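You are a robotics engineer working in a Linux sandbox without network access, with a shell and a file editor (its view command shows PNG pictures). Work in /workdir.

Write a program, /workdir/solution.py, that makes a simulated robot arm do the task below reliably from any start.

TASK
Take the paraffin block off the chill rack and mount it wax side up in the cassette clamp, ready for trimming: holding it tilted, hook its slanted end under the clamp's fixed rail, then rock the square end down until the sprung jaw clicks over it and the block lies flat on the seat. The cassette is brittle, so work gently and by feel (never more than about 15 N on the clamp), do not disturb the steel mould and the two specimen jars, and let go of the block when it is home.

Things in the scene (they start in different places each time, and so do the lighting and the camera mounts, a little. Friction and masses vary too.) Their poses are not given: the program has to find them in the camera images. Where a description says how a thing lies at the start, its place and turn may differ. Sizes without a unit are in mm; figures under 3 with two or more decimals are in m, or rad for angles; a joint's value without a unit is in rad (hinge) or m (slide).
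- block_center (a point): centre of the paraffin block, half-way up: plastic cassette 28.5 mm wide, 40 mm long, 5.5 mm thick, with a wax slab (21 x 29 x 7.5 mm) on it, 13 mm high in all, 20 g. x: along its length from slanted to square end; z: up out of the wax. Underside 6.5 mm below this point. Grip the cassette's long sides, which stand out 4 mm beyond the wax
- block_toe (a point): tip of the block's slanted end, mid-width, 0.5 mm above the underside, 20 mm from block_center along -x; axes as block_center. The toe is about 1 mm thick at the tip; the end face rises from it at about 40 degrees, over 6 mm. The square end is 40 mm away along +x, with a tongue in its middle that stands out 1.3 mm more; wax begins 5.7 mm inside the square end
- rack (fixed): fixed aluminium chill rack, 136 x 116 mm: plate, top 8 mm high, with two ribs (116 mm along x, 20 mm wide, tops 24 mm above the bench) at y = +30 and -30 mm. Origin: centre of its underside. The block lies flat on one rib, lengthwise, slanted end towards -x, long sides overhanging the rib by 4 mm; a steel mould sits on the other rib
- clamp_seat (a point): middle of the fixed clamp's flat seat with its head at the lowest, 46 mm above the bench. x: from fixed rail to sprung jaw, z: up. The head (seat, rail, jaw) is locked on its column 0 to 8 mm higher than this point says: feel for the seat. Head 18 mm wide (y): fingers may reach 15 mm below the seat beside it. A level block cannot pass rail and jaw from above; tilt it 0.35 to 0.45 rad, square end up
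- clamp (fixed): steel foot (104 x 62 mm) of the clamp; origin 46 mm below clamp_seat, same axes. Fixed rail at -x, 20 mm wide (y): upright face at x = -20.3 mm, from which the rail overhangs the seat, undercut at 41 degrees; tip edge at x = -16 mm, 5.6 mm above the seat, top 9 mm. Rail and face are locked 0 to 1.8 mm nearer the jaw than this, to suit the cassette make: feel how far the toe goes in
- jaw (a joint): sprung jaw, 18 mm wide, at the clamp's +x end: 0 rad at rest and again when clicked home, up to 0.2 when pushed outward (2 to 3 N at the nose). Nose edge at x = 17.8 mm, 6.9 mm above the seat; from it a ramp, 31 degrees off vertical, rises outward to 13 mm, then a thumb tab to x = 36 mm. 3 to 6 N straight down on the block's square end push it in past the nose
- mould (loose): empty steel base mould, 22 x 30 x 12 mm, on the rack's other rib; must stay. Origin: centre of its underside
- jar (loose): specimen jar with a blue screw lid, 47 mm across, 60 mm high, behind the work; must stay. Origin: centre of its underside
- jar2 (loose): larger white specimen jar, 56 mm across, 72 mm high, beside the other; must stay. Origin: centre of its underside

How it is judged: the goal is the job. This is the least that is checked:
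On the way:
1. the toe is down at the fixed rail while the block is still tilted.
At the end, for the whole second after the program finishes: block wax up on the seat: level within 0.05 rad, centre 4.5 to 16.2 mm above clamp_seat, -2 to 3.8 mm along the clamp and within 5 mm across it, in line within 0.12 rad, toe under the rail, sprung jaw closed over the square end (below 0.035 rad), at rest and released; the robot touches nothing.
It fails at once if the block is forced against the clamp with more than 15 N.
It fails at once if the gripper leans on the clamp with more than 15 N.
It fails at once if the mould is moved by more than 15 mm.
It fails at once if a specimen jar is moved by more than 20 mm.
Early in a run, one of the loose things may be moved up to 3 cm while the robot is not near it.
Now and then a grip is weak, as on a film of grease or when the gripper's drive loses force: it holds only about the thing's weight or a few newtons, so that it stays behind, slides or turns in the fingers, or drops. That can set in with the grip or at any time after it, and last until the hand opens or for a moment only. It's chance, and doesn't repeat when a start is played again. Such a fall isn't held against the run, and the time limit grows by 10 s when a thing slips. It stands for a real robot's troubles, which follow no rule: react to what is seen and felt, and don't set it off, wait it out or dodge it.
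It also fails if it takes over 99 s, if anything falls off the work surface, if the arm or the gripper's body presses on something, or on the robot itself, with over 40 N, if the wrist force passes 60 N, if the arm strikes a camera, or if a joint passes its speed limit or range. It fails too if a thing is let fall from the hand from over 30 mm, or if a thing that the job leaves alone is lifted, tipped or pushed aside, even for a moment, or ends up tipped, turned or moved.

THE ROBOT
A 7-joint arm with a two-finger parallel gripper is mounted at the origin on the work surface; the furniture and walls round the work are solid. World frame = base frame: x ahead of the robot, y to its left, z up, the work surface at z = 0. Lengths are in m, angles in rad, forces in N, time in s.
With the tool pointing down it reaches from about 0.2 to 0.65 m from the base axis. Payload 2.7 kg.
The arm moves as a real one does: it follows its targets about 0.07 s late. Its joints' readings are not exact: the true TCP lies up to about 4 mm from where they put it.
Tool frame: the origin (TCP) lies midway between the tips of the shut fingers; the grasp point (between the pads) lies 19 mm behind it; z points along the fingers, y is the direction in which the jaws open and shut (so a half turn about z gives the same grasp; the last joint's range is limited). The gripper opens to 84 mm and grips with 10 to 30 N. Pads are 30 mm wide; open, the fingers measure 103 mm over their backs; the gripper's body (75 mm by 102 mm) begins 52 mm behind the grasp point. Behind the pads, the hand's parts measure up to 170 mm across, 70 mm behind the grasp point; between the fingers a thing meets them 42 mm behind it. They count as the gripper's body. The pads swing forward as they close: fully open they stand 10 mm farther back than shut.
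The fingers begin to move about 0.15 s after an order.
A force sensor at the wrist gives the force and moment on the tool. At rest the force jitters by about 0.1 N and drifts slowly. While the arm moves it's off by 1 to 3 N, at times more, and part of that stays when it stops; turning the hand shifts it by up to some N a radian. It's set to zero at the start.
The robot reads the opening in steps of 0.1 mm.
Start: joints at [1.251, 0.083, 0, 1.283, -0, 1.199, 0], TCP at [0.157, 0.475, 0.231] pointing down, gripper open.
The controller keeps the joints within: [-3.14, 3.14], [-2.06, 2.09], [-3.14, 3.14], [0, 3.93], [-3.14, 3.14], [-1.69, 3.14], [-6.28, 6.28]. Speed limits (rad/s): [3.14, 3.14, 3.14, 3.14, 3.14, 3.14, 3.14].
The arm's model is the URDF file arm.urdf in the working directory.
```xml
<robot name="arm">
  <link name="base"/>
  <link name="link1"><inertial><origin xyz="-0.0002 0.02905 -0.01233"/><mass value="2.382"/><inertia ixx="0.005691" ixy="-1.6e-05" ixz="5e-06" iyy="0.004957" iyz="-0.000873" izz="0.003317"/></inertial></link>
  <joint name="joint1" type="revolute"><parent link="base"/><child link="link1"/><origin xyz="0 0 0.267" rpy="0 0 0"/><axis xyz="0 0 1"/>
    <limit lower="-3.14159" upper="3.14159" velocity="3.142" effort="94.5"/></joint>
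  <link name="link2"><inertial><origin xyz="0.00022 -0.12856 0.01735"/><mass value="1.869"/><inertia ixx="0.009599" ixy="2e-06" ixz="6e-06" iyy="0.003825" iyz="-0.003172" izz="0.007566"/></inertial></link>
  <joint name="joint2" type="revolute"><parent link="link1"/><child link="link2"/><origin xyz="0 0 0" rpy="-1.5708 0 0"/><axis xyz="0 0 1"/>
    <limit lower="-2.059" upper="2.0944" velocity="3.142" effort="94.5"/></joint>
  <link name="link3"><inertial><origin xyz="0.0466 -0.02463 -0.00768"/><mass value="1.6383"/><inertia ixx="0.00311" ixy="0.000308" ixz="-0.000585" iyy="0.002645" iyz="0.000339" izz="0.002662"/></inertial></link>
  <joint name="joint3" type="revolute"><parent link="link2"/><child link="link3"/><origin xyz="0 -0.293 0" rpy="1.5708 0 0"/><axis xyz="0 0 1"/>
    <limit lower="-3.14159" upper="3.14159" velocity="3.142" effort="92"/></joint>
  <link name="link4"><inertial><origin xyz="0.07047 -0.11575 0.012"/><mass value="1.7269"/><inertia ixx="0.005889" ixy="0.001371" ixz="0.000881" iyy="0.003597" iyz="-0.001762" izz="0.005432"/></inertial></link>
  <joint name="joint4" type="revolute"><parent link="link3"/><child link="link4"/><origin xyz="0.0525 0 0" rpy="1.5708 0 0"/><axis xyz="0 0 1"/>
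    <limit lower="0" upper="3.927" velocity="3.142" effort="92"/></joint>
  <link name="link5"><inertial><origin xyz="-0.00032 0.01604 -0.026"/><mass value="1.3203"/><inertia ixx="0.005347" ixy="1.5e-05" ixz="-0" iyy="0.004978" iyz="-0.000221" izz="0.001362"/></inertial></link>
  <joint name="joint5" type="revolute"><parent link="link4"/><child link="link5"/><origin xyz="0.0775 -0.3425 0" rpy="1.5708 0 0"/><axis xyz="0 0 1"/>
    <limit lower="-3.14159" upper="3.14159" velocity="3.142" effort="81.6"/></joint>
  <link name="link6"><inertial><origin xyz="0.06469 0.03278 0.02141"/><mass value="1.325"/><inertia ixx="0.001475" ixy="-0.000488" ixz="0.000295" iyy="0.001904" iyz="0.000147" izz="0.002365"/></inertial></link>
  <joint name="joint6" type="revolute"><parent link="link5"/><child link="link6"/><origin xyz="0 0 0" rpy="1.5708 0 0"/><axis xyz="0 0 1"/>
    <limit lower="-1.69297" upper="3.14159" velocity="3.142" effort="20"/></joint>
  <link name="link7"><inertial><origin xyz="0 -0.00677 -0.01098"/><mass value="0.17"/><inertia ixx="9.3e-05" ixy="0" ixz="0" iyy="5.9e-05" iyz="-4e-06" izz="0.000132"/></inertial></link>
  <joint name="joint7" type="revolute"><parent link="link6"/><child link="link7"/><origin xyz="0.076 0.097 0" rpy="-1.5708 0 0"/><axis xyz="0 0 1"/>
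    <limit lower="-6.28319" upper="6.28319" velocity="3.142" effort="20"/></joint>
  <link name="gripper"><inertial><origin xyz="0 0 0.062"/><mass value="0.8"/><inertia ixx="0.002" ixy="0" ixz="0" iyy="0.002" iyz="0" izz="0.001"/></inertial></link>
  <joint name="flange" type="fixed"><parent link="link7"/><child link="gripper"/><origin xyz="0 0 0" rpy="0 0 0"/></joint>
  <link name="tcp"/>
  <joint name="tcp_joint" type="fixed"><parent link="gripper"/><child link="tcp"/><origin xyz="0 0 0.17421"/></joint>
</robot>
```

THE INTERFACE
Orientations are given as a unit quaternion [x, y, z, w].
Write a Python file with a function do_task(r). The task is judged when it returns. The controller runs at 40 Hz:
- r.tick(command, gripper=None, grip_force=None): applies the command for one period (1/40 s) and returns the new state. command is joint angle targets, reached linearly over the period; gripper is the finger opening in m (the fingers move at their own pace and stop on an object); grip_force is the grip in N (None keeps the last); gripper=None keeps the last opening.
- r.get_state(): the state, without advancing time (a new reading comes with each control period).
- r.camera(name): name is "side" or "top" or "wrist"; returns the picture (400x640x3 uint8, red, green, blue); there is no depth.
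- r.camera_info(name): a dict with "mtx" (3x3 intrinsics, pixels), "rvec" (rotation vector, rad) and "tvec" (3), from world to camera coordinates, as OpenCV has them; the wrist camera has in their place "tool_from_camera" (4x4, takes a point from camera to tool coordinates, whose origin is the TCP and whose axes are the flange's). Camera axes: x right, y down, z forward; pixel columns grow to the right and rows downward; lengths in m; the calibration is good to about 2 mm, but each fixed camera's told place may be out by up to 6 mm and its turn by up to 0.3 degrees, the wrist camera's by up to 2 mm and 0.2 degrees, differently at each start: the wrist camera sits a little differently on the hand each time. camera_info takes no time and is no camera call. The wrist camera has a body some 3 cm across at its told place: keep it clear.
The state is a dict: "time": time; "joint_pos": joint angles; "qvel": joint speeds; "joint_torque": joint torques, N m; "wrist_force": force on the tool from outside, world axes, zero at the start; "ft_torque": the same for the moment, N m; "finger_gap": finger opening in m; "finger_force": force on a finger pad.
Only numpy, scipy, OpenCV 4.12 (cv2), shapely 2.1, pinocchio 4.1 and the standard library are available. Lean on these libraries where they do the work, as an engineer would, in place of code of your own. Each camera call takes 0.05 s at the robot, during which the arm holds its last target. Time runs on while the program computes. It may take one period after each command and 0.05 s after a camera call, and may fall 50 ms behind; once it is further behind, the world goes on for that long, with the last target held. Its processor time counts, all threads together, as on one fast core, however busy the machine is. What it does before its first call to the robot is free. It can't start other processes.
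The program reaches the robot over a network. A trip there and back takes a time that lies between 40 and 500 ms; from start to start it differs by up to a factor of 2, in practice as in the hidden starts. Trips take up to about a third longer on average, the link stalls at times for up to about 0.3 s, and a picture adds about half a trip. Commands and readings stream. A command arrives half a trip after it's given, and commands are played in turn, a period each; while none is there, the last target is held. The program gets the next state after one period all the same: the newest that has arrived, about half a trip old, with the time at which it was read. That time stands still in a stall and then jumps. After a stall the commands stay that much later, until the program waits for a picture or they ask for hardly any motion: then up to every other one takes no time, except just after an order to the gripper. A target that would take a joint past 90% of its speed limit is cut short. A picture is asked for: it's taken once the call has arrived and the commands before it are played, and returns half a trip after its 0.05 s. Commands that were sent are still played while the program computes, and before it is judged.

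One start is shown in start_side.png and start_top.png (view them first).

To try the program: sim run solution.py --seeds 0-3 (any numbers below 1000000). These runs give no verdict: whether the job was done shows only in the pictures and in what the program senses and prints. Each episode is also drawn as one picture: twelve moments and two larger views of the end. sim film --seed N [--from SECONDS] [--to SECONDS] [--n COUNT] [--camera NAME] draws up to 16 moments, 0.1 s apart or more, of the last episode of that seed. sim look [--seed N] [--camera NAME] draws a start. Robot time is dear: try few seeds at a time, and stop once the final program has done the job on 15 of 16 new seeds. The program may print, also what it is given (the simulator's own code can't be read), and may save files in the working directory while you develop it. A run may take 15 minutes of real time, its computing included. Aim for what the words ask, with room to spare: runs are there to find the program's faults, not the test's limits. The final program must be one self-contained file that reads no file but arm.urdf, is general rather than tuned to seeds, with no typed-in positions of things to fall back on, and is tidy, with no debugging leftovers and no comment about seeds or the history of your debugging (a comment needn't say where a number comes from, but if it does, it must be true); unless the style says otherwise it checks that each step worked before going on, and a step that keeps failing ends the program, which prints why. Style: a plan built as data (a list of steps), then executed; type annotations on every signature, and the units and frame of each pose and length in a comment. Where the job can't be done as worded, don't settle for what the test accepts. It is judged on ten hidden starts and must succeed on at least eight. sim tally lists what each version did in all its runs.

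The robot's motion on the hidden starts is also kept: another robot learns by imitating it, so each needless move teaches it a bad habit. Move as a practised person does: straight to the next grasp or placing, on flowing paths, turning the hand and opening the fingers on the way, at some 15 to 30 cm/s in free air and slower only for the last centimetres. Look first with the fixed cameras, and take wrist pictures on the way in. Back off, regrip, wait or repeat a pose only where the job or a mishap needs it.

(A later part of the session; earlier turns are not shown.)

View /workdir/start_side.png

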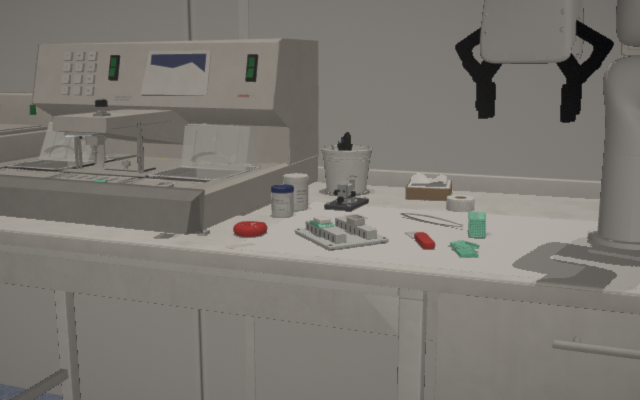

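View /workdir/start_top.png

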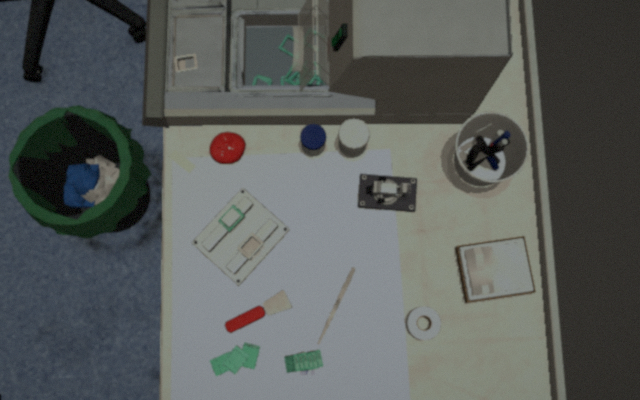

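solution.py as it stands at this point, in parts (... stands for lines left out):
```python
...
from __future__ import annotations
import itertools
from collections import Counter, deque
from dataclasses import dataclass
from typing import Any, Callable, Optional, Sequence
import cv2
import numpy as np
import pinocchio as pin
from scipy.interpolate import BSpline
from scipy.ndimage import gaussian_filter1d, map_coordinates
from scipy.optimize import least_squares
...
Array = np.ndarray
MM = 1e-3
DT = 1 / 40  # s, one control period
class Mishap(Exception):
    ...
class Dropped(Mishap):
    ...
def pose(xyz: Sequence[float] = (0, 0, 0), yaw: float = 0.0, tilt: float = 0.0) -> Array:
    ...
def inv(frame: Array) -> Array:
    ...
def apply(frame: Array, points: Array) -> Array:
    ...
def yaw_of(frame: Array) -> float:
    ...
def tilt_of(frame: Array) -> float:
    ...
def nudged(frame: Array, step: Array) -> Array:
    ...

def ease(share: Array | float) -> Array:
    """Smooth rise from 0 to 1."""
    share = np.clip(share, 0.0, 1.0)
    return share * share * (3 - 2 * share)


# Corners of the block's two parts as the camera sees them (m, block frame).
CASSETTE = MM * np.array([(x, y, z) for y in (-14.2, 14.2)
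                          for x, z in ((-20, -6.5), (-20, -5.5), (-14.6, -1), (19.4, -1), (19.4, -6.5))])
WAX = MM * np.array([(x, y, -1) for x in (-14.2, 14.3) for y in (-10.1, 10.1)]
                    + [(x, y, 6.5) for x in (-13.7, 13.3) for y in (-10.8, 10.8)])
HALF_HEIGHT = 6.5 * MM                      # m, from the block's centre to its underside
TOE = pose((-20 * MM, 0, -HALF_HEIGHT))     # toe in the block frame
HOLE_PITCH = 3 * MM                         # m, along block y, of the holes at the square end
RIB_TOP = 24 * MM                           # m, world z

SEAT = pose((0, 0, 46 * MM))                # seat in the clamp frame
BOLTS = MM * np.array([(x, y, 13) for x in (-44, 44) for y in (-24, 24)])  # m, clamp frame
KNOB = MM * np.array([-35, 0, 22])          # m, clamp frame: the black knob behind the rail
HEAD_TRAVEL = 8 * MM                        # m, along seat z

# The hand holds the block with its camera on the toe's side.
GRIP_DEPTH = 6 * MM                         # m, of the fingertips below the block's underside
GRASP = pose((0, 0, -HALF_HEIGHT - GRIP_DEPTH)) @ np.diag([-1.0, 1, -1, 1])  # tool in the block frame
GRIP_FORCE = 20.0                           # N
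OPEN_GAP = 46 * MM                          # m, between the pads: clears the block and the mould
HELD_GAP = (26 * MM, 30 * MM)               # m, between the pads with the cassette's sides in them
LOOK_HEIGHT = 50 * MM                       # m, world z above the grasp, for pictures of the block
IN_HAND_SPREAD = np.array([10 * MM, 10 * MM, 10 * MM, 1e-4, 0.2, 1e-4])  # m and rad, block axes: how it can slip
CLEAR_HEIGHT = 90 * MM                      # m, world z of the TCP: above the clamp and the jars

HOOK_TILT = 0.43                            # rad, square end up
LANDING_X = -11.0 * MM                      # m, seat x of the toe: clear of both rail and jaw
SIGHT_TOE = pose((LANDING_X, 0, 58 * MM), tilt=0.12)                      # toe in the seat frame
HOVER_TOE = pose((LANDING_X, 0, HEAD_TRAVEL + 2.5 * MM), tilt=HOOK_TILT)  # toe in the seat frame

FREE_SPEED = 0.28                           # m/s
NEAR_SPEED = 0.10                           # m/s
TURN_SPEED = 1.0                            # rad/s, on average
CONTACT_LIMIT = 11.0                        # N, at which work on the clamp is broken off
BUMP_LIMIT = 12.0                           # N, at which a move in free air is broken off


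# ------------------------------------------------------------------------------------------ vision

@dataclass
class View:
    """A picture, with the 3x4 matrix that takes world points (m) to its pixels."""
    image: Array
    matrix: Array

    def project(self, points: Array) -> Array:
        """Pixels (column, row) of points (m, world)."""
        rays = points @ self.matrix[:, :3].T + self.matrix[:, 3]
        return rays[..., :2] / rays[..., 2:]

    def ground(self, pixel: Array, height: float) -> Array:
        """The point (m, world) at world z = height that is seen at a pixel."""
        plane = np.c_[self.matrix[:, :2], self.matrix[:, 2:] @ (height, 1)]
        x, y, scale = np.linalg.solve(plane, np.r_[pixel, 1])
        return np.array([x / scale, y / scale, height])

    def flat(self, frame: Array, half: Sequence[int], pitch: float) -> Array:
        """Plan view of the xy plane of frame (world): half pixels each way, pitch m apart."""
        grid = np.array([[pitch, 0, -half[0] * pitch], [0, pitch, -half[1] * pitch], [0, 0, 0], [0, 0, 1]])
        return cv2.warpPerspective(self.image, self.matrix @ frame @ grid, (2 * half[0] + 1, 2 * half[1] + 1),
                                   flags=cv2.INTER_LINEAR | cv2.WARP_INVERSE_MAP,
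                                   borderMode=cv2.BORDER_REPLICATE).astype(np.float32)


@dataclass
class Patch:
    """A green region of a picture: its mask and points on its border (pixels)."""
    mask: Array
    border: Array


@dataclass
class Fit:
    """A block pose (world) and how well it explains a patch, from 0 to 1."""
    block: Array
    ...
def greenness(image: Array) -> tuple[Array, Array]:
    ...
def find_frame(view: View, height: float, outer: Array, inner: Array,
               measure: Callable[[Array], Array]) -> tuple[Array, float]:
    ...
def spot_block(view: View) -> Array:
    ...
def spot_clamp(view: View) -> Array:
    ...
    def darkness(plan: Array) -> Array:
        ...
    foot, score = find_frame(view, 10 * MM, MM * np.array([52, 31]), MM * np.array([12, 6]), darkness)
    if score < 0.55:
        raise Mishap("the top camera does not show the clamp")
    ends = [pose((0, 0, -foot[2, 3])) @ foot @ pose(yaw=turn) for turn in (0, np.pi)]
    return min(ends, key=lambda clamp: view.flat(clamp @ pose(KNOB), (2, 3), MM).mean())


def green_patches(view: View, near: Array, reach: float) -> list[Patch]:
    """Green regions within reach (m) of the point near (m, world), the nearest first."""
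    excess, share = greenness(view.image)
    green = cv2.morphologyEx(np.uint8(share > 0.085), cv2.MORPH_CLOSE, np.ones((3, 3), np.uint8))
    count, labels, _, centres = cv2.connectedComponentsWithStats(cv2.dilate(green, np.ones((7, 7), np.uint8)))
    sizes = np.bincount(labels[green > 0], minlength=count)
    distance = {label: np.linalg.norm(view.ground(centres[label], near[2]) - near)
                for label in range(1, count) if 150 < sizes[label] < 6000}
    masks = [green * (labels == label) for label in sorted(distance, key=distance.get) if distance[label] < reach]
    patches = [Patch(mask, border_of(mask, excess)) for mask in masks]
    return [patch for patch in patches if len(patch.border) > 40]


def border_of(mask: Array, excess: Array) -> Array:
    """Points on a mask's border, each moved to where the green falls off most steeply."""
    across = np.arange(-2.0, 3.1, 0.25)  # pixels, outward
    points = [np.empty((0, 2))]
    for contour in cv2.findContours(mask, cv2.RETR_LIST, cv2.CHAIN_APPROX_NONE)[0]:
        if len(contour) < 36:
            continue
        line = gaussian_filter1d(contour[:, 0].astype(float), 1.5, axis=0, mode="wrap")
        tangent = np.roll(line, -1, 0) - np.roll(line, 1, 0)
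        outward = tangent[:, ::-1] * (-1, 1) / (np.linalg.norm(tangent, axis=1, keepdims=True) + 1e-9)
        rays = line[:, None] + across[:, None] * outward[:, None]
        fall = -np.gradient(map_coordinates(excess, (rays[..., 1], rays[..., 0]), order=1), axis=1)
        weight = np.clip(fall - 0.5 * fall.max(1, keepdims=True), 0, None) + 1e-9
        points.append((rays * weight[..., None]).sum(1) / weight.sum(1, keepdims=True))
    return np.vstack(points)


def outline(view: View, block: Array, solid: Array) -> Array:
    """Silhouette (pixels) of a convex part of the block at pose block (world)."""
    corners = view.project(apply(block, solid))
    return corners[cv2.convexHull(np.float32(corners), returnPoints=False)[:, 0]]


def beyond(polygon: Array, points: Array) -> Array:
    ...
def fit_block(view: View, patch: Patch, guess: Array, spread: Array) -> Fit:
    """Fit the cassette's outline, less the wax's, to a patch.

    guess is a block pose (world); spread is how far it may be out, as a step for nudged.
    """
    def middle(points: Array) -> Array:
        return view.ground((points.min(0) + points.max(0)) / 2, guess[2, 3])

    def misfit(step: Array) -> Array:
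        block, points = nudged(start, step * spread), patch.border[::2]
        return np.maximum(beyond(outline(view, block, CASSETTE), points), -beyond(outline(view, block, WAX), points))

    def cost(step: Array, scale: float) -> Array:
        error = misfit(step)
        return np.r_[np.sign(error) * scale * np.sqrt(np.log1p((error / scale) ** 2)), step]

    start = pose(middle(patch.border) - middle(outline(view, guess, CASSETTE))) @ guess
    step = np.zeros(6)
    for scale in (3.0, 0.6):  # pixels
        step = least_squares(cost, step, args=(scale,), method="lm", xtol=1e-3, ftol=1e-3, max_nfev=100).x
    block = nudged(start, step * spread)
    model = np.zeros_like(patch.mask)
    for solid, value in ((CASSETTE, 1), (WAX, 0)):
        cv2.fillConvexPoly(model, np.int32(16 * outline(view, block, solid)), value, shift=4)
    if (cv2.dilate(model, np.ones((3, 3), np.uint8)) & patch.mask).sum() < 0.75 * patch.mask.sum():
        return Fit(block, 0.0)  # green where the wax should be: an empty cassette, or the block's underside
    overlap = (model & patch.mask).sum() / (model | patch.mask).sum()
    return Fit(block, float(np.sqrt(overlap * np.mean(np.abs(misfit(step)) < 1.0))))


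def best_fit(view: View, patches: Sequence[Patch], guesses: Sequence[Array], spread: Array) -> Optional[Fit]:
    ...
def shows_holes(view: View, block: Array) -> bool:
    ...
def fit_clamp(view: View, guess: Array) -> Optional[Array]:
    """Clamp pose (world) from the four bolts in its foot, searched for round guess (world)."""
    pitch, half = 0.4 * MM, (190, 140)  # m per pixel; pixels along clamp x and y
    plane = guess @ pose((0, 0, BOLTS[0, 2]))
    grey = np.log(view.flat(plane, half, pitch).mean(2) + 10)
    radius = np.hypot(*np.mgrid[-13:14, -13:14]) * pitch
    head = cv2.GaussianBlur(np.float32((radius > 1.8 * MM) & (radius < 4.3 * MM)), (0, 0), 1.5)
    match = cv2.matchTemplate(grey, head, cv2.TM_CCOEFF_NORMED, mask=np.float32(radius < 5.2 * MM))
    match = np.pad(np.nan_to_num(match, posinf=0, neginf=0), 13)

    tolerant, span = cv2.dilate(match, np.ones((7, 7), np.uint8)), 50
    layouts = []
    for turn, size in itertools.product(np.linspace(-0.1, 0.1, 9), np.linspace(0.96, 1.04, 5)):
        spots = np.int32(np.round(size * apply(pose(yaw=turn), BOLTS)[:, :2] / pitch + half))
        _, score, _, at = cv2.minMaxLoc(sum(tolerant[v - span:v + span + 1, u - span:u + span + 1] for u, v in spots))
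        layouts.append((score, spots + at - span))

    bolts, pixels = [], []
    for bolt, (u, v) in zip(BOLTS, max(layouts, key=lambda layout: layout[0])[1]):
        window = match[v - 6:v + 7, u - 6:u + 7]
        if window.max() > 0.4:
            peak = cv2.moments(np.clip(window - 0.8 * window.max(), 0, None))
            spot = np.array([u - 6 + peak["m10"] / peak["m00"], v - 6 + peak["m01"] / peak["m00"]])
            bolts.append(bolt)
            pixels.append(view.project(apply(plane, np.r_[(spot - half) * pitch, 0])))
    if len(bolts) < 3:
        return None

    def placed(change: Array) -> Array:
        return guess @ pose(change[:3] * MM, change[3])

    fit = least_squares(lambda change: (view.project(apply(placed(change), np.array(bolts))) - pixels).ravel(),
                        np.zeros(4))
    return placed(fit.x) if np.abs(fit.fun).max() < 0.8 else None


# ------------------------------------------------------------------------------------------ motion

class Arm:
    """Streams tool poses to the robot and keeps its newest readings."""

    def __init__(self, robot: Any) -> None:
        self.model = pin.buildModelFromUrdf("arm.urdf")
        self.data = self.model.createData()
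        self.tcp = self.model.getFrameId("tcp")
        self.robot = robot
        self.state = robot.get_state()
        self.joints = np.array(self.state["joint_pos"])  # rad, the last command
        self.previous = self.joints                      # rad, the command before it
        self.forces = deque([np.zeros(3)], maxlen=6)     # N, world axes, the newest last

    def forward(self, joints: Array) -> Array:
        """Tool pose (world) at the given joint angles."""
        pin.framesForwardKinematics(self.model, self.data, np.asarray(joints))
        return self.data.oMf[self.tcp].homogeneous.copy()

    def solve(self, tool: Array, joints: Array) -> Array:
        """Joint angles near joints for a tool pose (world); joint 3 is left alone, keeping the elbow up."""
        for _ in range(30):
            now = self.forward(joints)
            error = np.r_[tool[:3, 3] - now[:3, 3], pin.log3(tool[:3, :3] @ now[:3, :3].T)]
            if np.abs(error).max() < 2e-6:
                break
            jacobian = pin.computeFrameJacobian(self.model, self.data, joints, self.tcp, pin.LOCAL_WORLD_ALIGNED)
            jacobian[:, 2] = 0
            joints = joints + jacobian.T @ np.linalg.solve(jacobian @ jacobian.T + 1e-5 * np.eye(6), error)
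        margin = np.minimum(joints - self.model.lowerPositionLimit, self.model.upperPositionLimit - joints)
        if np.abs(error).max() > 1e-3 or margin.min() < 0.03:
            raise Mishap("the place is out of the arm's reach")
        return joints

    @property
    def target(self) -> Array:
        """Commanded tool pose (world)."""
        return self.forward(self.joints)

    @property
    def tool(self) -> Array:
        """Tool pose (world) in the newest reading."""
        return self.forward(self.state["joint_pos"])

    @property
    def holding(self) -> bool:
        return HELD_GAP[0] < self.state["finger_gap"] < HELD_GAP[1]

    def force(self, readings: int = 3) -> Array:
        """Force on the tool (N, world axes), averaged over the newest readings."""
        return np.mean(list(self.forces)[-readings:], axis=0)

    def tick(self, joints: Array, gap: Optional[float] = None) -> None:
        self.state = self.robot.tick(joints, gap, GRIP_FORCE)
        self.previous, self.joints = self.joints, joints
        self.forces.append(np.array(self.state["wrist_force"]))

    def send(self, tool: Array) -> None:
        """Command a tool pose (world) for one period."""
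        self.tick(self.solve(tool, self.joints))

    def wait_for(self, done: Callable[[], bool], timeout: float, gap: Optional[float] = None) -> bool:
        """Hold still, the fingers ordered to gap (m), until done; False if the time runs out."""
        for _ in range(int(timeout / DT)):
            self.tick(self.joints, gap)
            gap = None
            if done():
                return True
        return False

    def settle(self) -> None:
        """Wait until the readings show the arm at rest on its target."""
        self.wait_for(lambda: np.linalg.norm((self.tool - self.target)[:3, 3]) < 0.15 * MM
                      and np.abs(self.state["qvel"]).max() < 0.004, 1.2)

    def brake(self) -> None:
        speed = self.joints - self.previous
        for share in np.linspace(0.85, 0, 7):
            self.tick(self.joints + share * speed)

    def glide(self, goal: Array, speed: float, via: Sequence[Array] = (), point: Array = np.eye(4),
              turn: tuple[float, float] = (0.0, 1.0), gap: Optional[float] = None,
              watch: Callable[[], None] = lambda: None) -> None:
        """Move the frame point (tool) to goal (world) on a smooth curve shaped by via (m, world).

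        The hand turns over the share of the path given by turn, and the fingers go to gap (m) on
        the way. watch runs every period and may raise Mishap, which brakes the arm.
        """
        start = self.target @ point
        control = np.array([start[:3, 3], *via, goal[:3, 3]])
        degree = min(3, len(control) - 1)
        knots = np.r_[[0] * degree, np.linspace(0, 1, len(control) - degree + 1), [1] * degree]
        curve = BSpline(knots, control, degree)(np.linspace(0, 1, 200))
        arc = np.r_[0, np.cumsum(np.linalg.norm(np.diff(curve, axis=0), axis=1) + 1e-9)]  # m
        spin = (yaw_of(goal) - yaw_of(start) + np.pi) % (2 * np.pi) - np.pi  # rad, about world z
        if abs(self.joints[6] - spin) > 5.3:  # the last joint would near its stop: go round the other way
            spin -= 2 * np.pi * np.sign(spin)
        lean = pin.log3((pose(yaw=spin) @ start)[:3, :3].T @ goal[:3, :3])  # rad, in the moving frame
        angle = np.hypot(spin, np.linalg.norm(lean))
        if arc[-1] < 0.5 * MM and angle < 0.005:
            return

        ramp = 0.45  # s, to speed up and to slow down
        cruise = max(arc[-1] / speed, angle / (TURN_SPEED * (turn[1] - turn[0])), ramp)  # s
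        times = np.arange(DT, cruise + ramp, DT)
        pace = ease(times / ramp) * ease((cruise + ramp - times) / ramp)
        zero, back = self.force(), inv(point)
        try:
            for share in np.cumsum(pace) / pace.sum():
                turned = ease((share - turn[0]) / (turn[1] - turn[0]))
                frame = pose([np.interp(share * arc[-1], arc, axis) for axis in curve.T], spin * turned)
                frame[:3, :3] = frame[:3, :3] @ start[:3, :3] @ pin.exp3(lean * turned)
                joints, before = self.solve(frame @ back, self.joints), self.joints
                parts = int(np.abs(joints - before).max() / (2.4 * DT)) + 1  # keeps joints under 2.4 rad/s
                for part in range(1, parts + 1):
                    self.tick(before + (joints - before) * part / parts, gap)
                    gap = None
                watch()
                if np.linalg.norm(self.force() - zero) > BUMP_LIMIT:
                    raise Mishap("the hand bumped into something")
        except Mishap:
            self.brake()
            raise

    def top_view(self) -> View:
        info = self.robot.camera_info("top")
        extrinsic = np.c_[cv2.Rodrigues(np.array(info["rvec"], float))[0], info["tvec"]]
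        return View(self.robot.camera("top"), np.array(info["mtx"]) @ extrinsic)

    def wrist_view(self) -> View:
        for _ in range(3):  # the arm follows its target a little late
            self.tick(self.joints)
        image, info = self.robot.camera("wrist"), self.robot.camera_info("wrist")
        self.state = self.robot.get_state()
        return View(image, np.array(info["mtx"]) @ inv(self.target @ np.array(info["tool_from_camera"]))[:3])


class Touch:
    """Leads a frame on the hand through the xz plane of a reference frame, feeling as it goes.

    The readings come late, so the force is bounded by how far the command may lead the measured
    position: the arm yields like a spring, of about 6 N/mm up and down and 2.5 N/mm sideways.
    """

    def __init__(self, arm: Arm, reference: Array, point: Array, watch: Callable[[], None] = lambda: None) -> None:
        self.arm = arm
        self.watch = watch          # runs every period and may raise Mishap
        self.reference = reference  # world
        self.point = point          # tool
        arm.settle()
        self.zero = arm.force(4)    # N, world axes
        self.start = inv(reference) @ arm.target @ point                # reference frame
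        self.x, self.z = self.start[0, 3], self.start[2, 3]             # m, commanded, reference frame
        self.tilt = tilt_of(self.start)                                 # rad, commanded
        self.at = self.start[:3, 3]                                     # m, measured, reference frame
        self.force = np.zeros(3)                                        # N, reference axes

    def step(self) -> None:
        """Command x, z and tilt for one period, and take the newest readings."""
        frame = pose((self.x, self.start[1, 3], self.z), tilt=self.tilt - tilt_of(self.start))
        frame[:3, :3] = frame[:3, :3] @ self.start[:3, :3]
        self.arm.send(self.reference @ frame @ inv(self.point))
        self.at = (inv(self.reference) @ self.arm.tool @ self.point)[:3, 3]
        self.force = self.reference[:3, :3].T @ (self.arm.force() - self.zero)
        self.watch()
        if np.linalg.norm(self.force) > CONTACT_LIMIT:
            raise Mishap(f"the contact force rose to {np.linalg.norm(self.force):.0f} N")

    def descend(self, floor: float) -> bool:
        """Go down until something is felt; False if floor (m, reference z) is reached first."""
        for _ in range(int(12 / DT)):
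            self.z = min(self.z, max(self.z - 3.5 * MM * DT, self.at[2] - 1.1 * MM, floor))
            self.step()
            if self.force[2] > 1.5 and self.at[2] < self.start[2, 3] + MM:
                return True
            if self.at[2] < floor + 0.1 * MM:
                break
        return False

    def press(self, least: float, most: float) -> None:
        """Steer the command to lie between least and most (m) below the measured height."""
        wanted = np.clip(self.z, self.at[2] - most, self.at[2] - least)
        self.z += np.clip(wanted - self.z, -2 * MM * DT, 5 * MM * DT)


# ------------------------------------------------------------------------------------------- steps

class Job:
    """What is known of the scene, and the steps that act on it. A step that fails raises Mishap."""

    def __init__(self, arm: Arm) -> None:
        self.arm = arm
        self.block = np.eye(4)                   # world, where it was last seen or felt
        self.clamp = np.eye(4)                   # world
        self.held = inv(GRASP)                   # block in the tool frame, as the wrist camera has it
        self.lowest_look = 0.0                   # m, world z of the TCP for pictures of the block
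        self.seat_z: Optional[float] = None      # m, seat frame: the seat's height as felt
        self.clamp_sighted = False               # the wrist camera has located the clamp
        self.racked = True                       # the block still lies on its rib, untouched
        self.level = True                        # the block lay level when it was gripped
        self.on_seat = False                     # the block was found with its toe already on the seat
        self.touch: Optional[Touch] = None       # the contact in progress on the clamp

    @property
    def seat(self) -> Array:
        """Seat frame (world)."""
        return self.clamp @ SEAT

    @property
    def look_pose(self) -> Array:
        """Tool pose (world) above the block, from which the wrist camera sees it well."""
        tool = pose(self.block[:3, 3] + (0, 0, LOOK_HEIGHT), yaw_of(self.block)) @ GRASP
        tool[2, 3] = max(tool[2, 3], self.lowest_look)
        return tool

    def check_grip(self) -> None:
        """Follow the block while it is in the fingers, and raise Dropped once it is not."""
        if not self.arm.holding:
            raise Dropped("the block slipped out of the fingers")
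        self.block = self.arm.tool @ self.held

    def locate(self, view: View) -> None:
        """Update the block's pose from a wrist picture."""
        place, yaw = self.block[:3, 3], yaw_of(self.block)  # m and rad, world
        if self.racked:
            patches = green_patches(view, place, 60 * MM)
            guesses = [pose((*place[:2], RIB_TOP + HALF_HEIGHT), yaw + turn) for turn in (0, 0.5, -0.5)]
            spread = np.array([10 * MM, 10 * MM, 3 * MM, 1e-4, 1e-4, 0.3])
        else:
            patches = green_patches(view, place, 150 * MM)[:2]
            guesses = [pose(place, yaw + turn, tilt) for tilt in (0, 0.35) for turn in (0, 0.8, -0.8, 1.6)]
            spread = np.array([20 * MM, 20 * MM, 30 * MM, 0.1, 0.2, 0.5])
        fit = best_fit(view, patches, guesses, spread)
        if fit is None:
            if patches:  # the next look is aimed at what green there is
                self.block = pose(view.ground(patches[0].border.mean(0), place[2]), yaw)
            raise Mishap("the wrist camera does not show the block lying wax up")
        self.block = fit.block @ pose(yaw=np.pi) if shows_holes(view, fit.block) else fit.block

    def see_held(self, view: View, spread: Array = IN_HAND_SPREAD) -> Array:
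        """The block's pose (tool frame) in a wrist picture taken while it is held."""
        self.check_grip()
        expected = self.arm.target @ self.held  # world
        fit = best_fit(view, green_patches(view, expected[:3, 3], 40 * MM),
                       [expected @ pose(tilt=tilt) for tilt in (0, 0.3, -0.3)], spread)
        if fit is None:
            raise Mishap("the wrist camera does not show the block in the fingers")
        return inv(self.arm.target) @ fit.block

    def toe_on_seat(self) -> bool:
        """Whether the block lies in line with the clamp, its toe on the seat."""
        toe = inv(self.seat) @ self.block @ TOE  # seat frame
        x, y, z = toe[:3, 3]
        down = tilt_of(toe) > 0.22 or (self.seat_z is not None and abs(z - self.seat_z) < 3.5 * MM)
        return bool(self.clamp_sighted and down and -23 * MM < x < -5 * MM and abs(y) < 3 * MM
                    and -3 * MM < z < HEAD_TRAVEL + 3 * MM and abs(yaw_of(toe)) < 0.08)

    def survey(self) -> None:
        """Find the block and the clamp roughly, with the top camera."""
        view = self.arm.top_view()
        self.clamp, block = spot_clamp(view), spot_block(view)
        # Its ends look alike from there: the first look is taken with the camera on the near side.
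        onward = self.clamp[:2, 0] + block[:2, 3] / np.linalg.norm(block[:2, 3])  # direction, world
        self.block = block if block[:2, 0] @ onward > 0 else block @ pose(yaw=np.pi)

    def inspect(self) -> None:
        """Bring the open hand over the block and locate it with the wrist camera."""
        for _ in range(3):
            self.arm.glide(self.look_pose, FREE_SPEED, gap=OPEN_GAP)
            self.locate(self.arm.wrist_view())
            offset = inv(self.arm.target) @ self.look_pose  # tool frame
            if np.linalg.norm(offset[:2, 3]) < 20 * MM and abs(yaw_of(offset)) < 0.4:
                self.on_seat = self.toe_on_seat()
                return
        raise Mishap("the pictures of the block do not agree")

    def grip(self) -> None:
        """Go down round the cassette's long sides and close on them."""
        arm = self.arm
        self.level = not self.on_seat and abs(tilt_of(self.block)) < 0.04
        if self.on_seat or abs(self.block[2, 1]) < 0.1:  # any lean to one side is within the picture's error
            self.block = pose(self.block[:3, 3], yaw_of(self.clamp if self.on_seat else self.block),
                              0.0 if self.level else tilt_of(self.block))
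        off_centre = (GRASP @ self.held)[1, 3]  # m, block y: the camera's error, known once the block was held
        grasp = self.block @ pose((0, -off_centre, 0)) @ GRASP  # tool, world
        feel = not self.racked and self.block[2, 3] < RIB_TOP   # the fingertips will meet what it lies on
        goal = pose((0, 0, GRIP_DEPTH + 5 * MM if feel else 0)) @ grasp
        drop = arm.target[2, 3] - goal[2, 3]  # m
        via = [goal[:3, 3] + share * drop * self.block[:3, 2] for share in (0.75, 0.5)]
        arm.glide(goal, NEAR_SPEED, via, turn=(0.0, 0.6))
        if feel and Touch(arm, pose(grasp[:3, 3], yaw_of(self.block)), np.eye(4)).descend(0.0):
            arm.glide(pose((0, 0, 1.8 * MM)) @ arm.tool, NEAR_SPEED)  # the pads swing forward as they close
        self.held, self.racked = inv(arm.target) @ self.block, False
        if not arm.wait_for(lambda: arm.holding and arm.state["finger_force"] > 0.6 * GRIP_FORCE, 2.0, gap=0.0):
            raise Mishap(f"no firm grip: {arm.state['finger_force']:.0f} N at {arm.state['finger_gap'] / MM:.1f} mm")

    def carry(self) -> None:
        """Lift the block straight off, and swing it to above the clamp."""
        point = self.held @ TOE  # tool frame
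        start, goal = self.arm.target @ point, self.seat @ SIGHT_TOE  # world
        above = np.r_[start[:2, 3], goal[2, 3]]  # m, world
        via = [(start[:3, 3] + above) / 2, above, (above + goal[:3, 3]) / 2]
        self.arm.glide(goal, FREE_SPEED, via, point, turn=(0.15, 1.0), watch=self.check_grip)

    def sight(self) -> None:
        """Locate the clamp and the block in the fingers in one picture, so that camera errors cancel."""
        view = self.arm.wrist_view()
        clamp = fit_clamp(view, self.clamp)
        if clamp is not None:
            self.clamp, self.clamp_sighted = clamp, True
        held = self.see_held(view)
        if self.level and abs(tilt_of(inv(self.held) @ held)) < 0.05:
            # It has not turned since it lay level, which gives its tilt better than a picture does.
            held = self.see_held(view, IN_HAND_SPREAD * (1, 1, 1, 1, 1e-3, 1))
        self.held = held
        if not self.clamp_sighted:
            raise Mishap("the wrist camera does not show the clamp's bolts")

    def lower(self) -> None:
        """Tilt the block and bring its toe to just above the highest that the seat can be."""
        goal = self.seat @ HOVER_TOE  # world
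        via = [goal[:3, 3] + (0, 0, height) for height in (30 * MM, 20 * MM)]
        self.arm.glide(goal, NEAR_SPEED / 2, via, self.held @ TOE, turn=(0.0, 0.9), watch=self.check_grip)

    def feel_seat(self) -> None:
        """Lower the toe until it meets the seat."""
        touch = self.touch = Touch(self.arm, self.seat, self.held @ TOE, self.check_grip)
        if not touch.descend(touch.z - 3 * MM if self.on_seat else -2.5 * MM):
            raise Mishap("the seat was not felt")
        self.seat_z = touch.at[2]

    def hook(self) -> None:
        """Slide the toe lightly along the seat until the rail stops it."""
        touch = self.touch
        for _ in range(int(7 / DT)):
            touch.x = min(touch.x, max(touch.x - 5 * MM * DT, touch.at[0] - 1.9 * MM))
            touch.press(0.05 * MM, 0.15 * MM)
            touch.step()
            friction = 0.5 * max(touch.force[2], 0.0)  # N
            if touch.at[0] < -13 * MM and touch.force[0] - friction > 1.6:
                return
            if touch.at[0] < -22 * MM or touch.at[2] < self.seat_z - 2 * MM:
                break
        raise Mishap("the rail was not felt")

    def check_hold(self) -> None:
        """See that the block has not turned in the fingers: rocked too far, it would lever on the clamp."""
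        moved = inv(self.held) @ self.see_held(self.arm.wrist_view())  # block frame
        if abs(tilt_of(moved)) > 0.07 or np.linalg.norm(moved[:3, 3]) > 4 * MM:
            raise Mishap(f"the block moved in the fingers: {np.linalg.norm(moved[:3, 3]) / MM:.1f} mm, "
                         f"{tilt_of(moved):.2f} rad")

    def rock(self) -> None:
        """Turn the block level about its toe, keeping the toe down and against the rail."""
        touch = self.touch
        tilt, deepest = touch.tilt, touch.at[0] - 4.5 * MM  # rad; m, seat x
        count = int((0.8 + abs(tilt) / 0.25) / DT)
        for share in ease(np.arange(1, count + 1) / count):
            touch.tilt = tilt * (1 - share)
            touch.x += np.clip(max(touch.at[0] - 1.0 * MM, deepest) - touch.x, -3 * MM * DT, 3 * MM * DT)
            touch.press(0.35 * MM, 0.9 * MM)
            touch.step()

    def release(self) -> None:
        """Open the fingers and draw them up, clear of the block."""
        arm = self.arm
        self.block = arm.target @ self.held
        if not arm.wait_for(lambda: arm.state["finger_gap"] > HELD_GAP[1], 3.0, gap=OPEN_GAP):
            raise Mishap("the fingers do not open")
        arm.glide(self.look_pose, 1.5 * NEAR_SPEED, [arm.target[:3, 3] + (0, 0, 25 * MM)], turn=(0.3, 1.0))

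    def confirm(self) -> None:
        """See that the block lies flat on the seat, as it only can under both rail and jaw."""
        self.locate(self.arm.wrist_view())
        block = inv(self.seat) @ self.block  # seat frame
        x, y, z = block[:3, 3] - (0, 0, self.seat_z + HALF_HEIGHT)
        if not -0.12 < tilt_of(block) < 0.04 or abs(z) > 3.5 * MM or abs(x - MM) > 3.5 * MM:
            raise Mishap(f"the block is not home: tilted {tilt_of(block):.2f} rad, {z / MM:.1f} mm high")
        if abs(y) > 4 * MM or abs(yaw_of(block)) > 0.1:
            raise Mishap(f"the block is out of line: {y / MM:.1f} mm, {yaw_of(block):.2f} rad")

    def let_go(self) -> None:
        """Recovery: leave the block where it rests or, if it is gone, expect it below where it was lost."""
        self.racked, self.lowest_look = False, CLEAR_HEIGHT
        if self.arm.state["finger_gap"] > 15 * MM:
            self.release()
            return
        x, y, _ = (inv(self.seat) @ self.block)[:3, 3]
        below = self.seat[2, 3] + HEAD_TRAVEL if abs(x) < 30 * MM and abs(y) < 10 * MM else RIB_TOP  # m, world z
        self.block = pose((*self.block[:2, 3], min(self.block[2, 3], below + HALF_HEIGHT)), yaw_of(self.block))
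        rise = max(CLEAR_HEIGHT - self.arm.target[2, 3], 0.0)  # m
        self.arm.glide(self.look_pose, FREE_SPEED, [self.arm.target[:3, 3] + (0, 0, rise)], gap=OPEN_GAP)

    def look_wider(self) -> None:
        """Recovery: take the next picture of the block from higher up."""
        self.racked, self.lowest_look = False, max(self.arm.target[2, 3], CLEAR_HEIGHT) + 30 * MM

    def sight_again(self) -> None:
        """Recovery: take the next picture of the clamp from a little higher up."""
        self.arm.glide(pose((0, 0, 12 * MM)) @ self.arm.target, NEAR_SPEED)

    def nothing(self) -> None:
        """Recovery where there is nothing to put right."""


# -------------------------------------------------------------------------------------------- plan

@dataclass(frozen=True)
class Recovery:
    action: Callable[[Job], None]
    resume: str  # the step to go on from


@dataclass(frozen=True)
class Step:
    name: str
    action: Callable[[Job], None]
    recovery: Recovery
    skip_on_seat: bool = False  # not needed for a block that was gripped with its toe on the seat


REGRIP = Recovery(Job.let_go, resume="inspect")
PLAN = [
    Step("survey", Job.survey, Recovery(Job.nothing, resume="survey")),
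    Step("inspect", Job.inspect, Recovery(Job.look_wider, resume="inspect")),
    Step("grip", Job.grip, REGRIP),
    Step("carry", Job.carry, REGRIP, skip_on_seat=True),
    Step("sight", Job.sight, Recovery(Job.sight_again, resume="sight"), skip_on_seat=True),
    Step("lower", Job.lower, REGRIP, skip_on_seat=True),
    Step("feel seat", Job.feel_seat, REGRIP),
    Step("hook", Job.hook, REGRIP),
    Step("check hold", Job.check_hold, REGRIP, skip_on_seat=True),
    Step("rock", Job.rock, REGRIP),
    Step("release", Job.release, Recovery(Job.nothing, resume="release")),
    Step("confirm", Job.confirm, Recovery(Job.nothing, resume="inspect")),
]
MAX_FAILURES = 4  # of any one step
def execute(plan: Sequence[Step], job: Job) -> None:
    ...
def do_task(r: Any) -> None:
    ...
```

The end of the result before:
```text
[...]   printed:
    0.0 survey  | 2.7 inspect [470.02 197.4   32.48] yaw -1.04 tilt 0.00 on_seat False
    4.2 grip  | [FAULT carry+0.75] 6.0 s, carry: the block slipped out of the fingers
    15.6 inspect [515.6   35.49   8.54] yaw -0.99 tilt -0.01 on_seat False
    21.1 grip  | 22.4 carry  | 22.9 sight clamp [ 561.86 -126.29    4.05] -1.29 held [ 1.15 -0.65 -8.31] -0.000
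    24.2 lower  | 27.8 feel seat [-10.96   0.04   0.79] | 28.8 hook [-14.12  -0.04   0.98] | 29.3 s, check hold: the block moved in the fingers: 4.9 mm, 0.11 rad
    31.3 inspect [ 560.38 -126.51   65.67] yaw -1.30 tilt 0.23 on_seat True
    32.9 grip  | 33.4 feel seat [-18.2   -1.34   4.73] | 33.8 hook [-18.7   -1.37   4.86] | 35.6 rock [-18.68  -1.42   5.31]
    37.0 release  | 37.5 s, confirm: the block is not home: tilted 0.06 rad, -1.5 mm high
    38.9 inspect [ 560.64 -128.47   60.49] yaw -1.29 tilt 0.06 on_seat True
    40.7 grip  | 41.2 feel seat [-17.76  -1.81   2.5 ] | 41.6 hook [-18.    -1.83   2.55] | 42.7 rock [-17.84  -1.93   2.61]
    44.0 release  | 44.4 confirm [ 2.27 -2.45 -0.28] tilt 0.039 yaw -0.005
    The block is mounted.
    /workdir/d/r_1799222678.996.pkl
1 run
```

```bash
cd /workdir; cat > sv.py <<'E'
from solution import *
import pickle,glob,sys
ims=[]
for a in sys.argv[1:]:
    D=pickle.load(open(sorted(glob.glob('d/r_*'))[int(a)],'rb')); Vs=D['views']
    for k,V in enumerate(Vs):
        if k<3: continue
        v=View(V['image'],V['matrix']); B=Vs[k+1]['block'] if k+1<len(Vs) else D['block']
        if V['step'] in('sight','check hold'): B=V['tool']@V['held']
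        P=green_patches(v,B[:3,3],.2); c=(P[0].border.mean(0) if P else v.project(B[:3,3])).astype(int); x0,y0=np.clip(c-50,0,(540,300)); K=3
        im=cv2.resize(v.image[y0:y0+100,x0:x0+100,::-1],None,fx=K,fy=K,interpolation=cv2.INTER_CUBIC); ff=lambda q:np.int32((q-(x0,y0)+.5)*K)
        if P:
            for q in ff(P[0].border): cv2.circle(im,tuple(map(int,q)),0,(255,0,0),-1)
        cv2.putText(im,f"{a} {k} {V['step']}",(5,15),0,.5,(0,0,255),1); ims.append(im)
while len(ims)%6: ims.append(ims[0]*0)
cv2.imwrite('m0.png',np.vstack([np.hstack(ims[i:i+6]) for i in range(0,len(ims),6)]))
E
python3 sv.py -4 -3 -2 -1
```

View /workdir/m0.png

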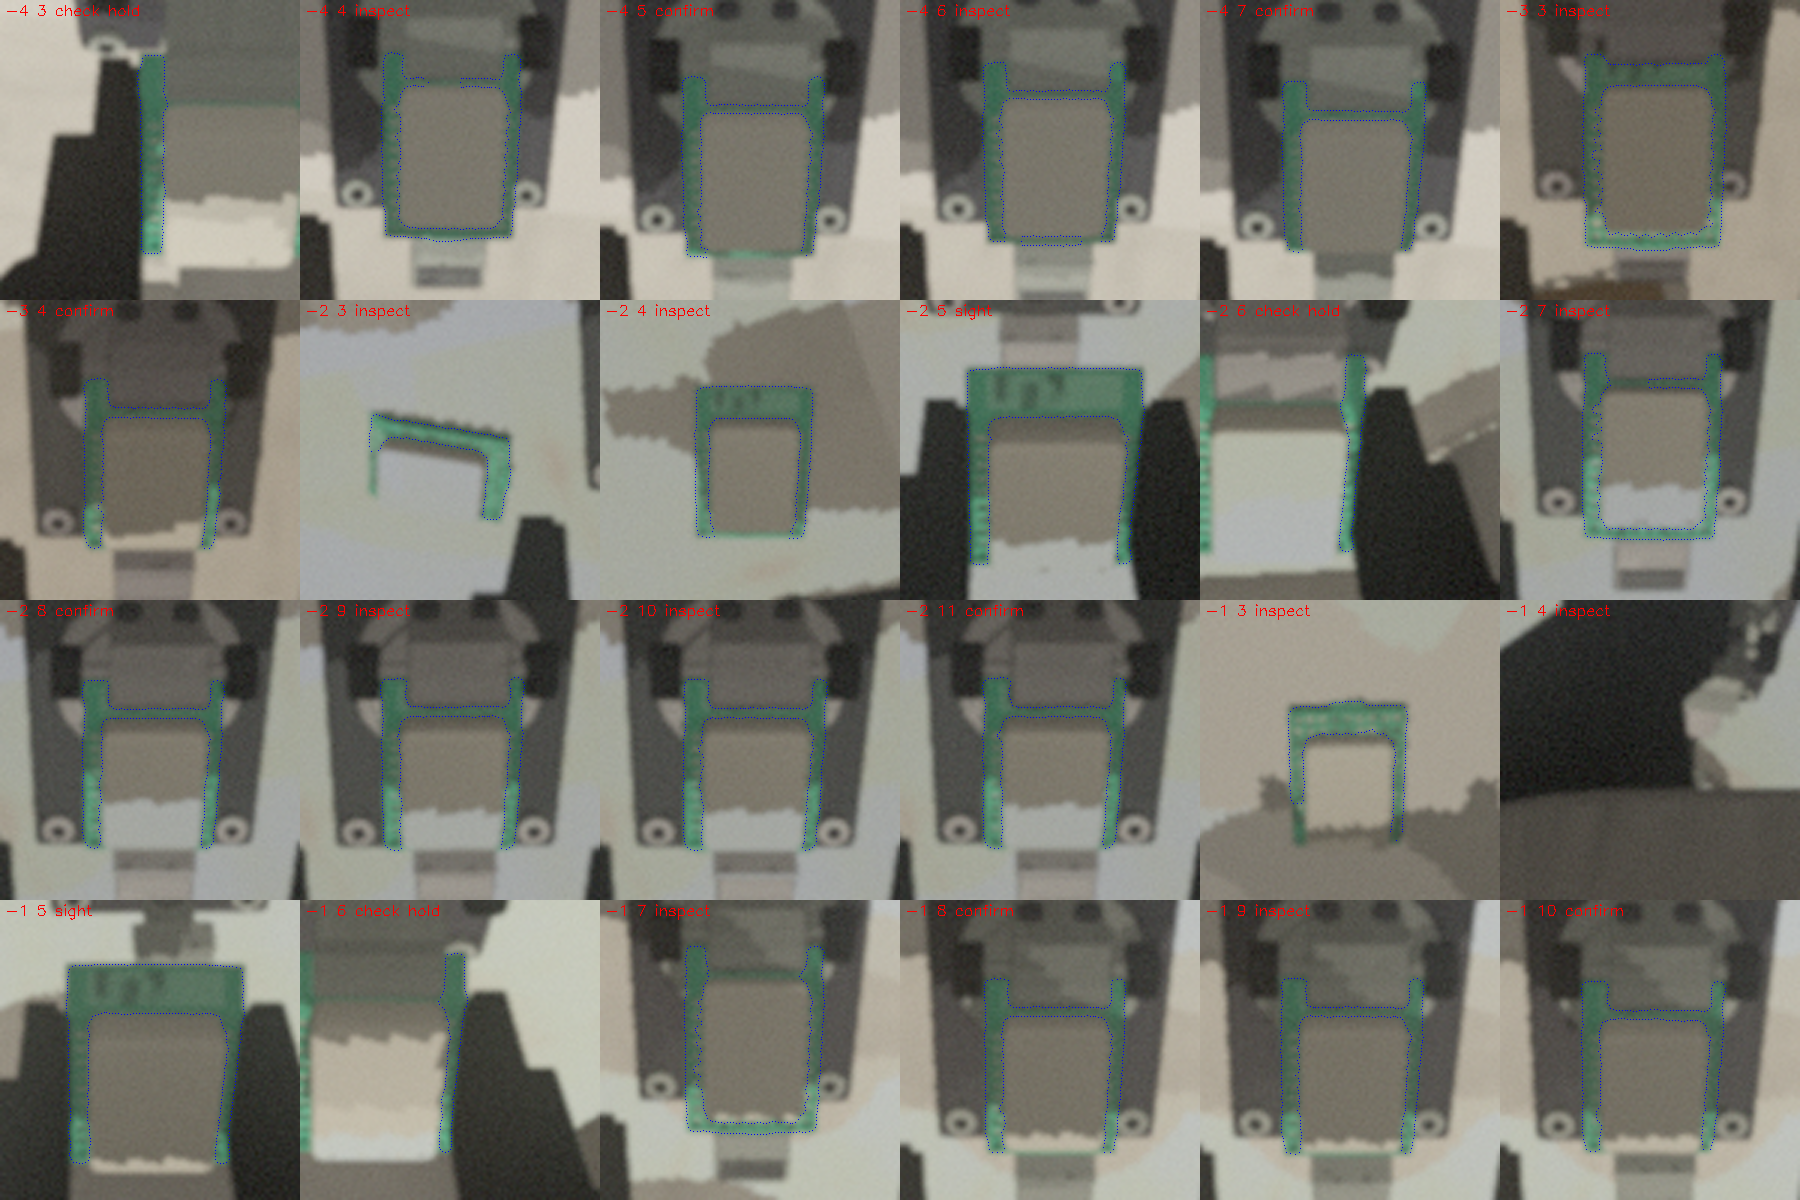

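```bash
cd /workdir; cat > ed.py <<'E'
s=open('solution.py').read()
def rep(a,b):
    global s
    assert s.count(a)==1,(s.count(a),a); s=s.replace(a,b)
def between(a,b,new):
    global s
    i=s.index(a); j=s.index(b,i); s=s[:i]+new+s[j:]
def save(): open('solution.py','w').write(s)
E
python3 - <<'E'
from ed import *
rep('''    """A green region of a picture: its mask and points on its border (pixels)."""
    mask: Array
    border: Array
''','''    """A green region of a picture."""
    mask: Array
    border: Array   # pixels, points on its edge
    visible: Array  # mask of where nothing known stands in front of it
''')
between("def green_patches","def border_of",'''def green_patches(view: View, near: Array, reach: float, screen: Optional[Array] = None) -> list[Patch]:
    """Block-sized groups of green within reach (m) of the point near (m, world), the nearest first.

    screen holds the corners (m, world) of a convex thing that may hide part of them.
    """
    excess, share = greenness(view.image)
    green = cv2.morphologyEx(np.uint8(share > 0.085), cv2.MORPH_CLOSE, np.ones((3, 3), np.uint8))
    visible = np.ones_like(green)
    if screen is not None:
        cv2.fillConvexPoly(visible, np.int32(16 * outline(view, np.eye(4), screen)), 0, shift=4)
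    count, labels, stats, centres = cv2.connectedComponentsWithStats(green)
    places = {label: view.ground(centres[label], near[2])  # m, world
              for label in range(1, count) if 30 < stats[label, cv2.CC_STAT_AREA] < 6000}
    patches = []
    while places:
        first = min(places.values(), key=lambda place: np.linalg.norm(place - near))
        if np.linalg.norm(first - near) > reach:
            break
        group = [label for label, place in places.items() if np.linalg.norm(place - first) < 36 * MM]
        places = {label: place for label, place in places.items() if label not in group}
        mask = np.uint8(np.isin(labels, group))
        border = border_of(mask, excess)
        border = border[map_coordinates(visible, border.T[::-1], order=0) > 0]
        if len(border) > 60:
            patches.append(Patch(mask & visible, border, visible))
    return patches


''')
rep("Silhouette (pixels) of a convex part of the block at pose block (world).","Silhouette (pixels) of a convex solid, whose corners (m) are given in frame (world).")
rep('''def outline(view: View, block: Array, solid: Array)''','''def outline(view: View, frame: Array, solid: Array)''')
rep("corners = view.project(apply(block, solid))","corners = view.project(apply(frame, solid))")
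rep("if len(contour) < 36:","if len(contour) < 24:")
rep("    overlap = (model & patch.mask).sum() / (model | patch.mask).sum()","    overlap = (model & patch.mask).sum() / (model & patch.visible | patch.mask).sum()")
rep('''    def check_grip(self)''','''    @property
    def rail(self) -> Optional[Array]:
        """Corners (m, world) of a box round the rail's lip, which hides a hooked toe."""
        if not self.clamp_sighted:
            return None
        low, high = (0.0, HEAD_TRAVEL) if self.seat_z is None else (self.seat_z, self.seat_z)
        return apply(self.seat, np.array(list(itertools.product(
            (-30 * MM, -13.5 * MM), (-11.3 * MM, 11.3 * MM), (low + 5 * MM, high + 9 * MM)))))

    def check_grip(self)''')
rep("green_patches(view, place, 150 * MM)[:2]","green_patches(view, place, 150 * MM, self.rail)[:2]")
rep("green_patches(view, expected[:3, 3], 40 * MM),","green_patches(view, expected[:3, 3], 40 * MM, self.rail),")
rep('''        self.block = fit.block @ pose(yaw=np.pi) if shows_holes(view, fit.block) else fit.block
''','''        # The two ends have nearly the same outline: the one nearer the camera tells them apart.
        block = fit.block @ HALF_TURN if fit.block[:3, 0] @ self.arm.target[:3, 0] > 0 else fit.block
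        self.block = block @ HALF_TURN if shows_holes(view, block) else block
''')
rep("block @ pose(yaw=np.pi)\n\n    def inspect","block @ HALF_TURN\n\n    def inspect")
rep("# Corners of the block's two parts","HALF_TURN = pose(yaw=np.pi)\n\n# Corners of the block's two parts")
rep('''        if self.on_seat or abs(self.block[2, 1]) < 0.1:  # any lean to one side is within the picture's error
            self.block = pose(self.block[:3, 3], yaw_of(self.clamp if self.on_seat else self.block),
                              0.0 if self.level else tilt_of(self.block))
''','''        if self.on_seat:  # the closing fingers will bring it into line with the clamp
            x, _, z = (inv(self.seat) @ self.block)[:3, 3]  # m, seat frame
            self.block = self.seat @ pose((x, 0, z), tilt=tilt_of(self.block))
        elif abs(self.block[2, 1]) < 0.1:  # so small a lean to one side is the picture's error
            self.block = pose(self.block[:3, 3], yaw_of(self.block), 0.0 if self.level else tilt_of(self.block))
''')
rep("1.8 * MM)) @ arm.tool","1.4 * MM)) @ arm.tool")
rep("else -2.5 * MM)","else -3.2 * MM)")
save()
E
cat > v10.py <<'E'
from solution import *
import pickle,glob,time,sys,types
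np.set_printoptions(precision=1,suppress=True,linewidth=170)
for n,f in enumerate(sorted(glob.glob('d/r_*'))):
    if n<int(sys.argv[1]): continue
    D=pickle.load(open(f,'rb')); first=True
    for k,V in enumerate(D['views']):
        if k<2 or V['step']=='sight': continue
        if n<12 and not first: continue
        j=Job(types.SimpleNamespace(target=V['tool'],tool=V['tool'],holding=True)); j.block=V['block']; j.clamp=V['clamp']; j.held=V['held']; j.seat_z=V['seat_z']; j.racked=False
        j.clamp_sighted=any(W['step']=='sight' for W in D['views'][:k]); v=View(V['image'],V['matrix']); t=time.time()
        import solution; q=[]; o=solution.fit_block
        def fb(*a): r=o(*a); q.append((round(r.quality,2),round(tilt_of(r.block),2))); return r
        solution.fit_block=fb
        try:
            if V['step']=='check hold': m=inv(j.held)@j.see_held(v); r=f'moved {m[:3,3]*1e3} {tilt_of(m):.3f}'
            else:
                j.locate(v); b=inv(j.seat)@j.block@TOE; r=f'toe {b[:3,3]*1e3-(0,0,1e3*(j.seat_z or 0))} tilt {tilt_of(b):.3f} roll {b[2,1]:.2f} yaw {yaw_of(b):.2f}'
        except Mishap as e: r=str(e)
        solution.fit_block=o
        if V['step']=='confirm': first=False
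        print(n,k,V['step'],r,f'{time.time()-t:.2f}s',sorted(q)[::-1][:3])
E
python3 v10.py 4
```

```text
4 3 confirm toe [-18.3  -0.3   0.9] tilt -0.044 roll -0.02 yaw -0.01 0.06s [(0.87, -0.04)]
5 3 confirm toe [-19.4  -0.3   1.3] tilt -0.029 roll -0.02 yaw -0.01 0.06s [(0.89, -0.03)]
6 2 inspect toe [-276.9 -116.8  -22.5] tilt 0.003 roll -0.01 yaw 0.52 0.06s [(0.92, 0.0)]
6 4 confirm toe [-18.9   0.4   0.1] tilt -0.012 roll 0.00 yaw -0.01 0.05s [(0.89, -0.01)]
7 3 confirm toe [-18.8  -0.7   2.2] tilt -0.043 roll -0.01 yaw -0.00 0.06s [(0.92, -0.04)]
8 3 confirm toe [-18.2  -0.2  -0.9] tilt -0.001 roll -0.01 yaw -0.01 0.06s [(0.88, -0.0)]
9 3 confirm toe [-20.9  -0.2   3.6] tilt -0.041 roll 0.02 yaw -0.01 0.06s [(0.9, -0.04)]
10 3 confirm toe [-19.7   0.    2.1] tilt -0.032 roll -0.00 yaw -0.01 0.06s [(0.91, -0.03)]
11 3 confirm toe [-18.   -0.2   1.1] tilt -0.027 roll -0.02 yaw -0.01 0.05s [(0.88, -0.03)]
12 3 check hold moved [-0.5  0.   0.3] 0.021 0.07s [(0.89, 0.45)]
12 4 inspect toe [-18.4  -1.2   3.3] tilt 0.207 roll -0.00 yaw -0.01 0.08s [(0.85, 0.21)]
12 5 confirm toe [-18.4  -1.9  -0.6] tilt 0.106 roll -0.02 yaw -0.01 0.06s [(0.86, 0.11)]
12 6 inspect toe [-18.6  -1.6   0.5] tilt 0.080 roll -0.01 yaw 0.00 0.55s [(0.85, 0.08), (0.84, 0.09), (0.84, 0.09)]
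12 7 confirm toe [-18.   -2.    0.2] tilt -0.021 roll -0.01 yaw -0.01 0.06s [(0.94, -0.02)]
13 3 inspect toe [-14.7  -0.9   5.4] tilt 0.281 roll 0.02 yaw 0.00 0.69s [(0.84, 0.28), (0.83, 0.29), (0.83, 0.28)]
13 4 confirm toe [-18.3  -1.1  -1.1] tilt -0.010 roll -0.01 yaw -0.01 0.05s [(0.91, -0.01)]
14 3 inspect toe [ 45.8 -93.7 -42.3] tilt 0.032 roll -0.18 yaw 1.40 0.81s [(0.75, 0.03), (0.74, 0.06), (0.6, -0.03)]
14 4 inspect toe [ 49.  -92.5 -47.3] tilt 0.012 roll -0.01 yaw 1.38 0.06s [(0.86, 0.01)]
14 6 check hold moved [-0.3 -0.1  0.5] 0.021 0.05s [(0.92, 0.45)]
14 7 inspect toe [-20.3  -1.1   4.1] tilt 0.215 roll -0.00 yaw -0.01 0.07s [(0.86, 0.21)]
14 8 confirm toe [-20.2  -1.7  -0.8] tilt -0.013 roll -0.00 yaw -0.01 0.07s [(0.89, -0.01)]
14 9 inspect toe [-19.8  -1.2  -1.3] tilt 0.002 roll -0.01 yaw -0.01 0.06s [(0.88, 0.0)]
14 10 inspect toe [-19.8  -1.5   1.3] tilt 0.000 roll -0.00 yaw -0.01 0.07s [(0.9, 0.0)]
14 11 confirm toe [-19.9  -2.    0.6] tilt -0.009 roll -0.01 yaw -0.00 0.06s [(0.88, -0.01)]
15 2 inspect toe [-150.     9.4  -37.7] tilt -0.206 roll -0.00 yaw -2.85 0.73s [(0.81, 0.21), (0.81, 0.2), (0.0, 0.63)]
15 3 inspect toe [-192.3   -1.6  -39.5] tilt -0.121 roll 0.01 yaw 0.31 0.62s [(0.73, 0.12), (0.72, 0.15), (0.71, 0.2)]
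15 4 inspect toe [-189.4   -2.3  -43.8] tilt -0.009 roll 0.01 yaw 0.31 0.64s [(0.79, 0.0), (0.79, -0.01), (0.79, -0.01)]
15 6 check hold moved [-0.7 -0.1  0.7] 0.048 0.04s [(0.92, 0.48)]
15 7 inspect toe [-18.3  -1.3   4.2] tilt 0.220 roll 0.00 yaw -0.01 0.66s [(0.8, 0.23), (0.8, 0.22), (0.8, 0.22)]
15 8 confirm toe [-18.3  -2.2  -1.9] tilt 0.044 roll -0.00 yaw -0.00 0.06s [(0.85, 0.04)]
15 9 inspect toe [-18.1  -1.8  -1.7] tilt 0.049 roll -0.01 yaw -0.00 0.70s [(0.83, 0.06), (0.83, 0.05), (0.83, 0.05)]
15 10 confirm toe [-18.   -2.4  -0. ] tilt -0.007 roll -0.00 yaw -0.00 0.07s [(0.87, -0.01)]
```

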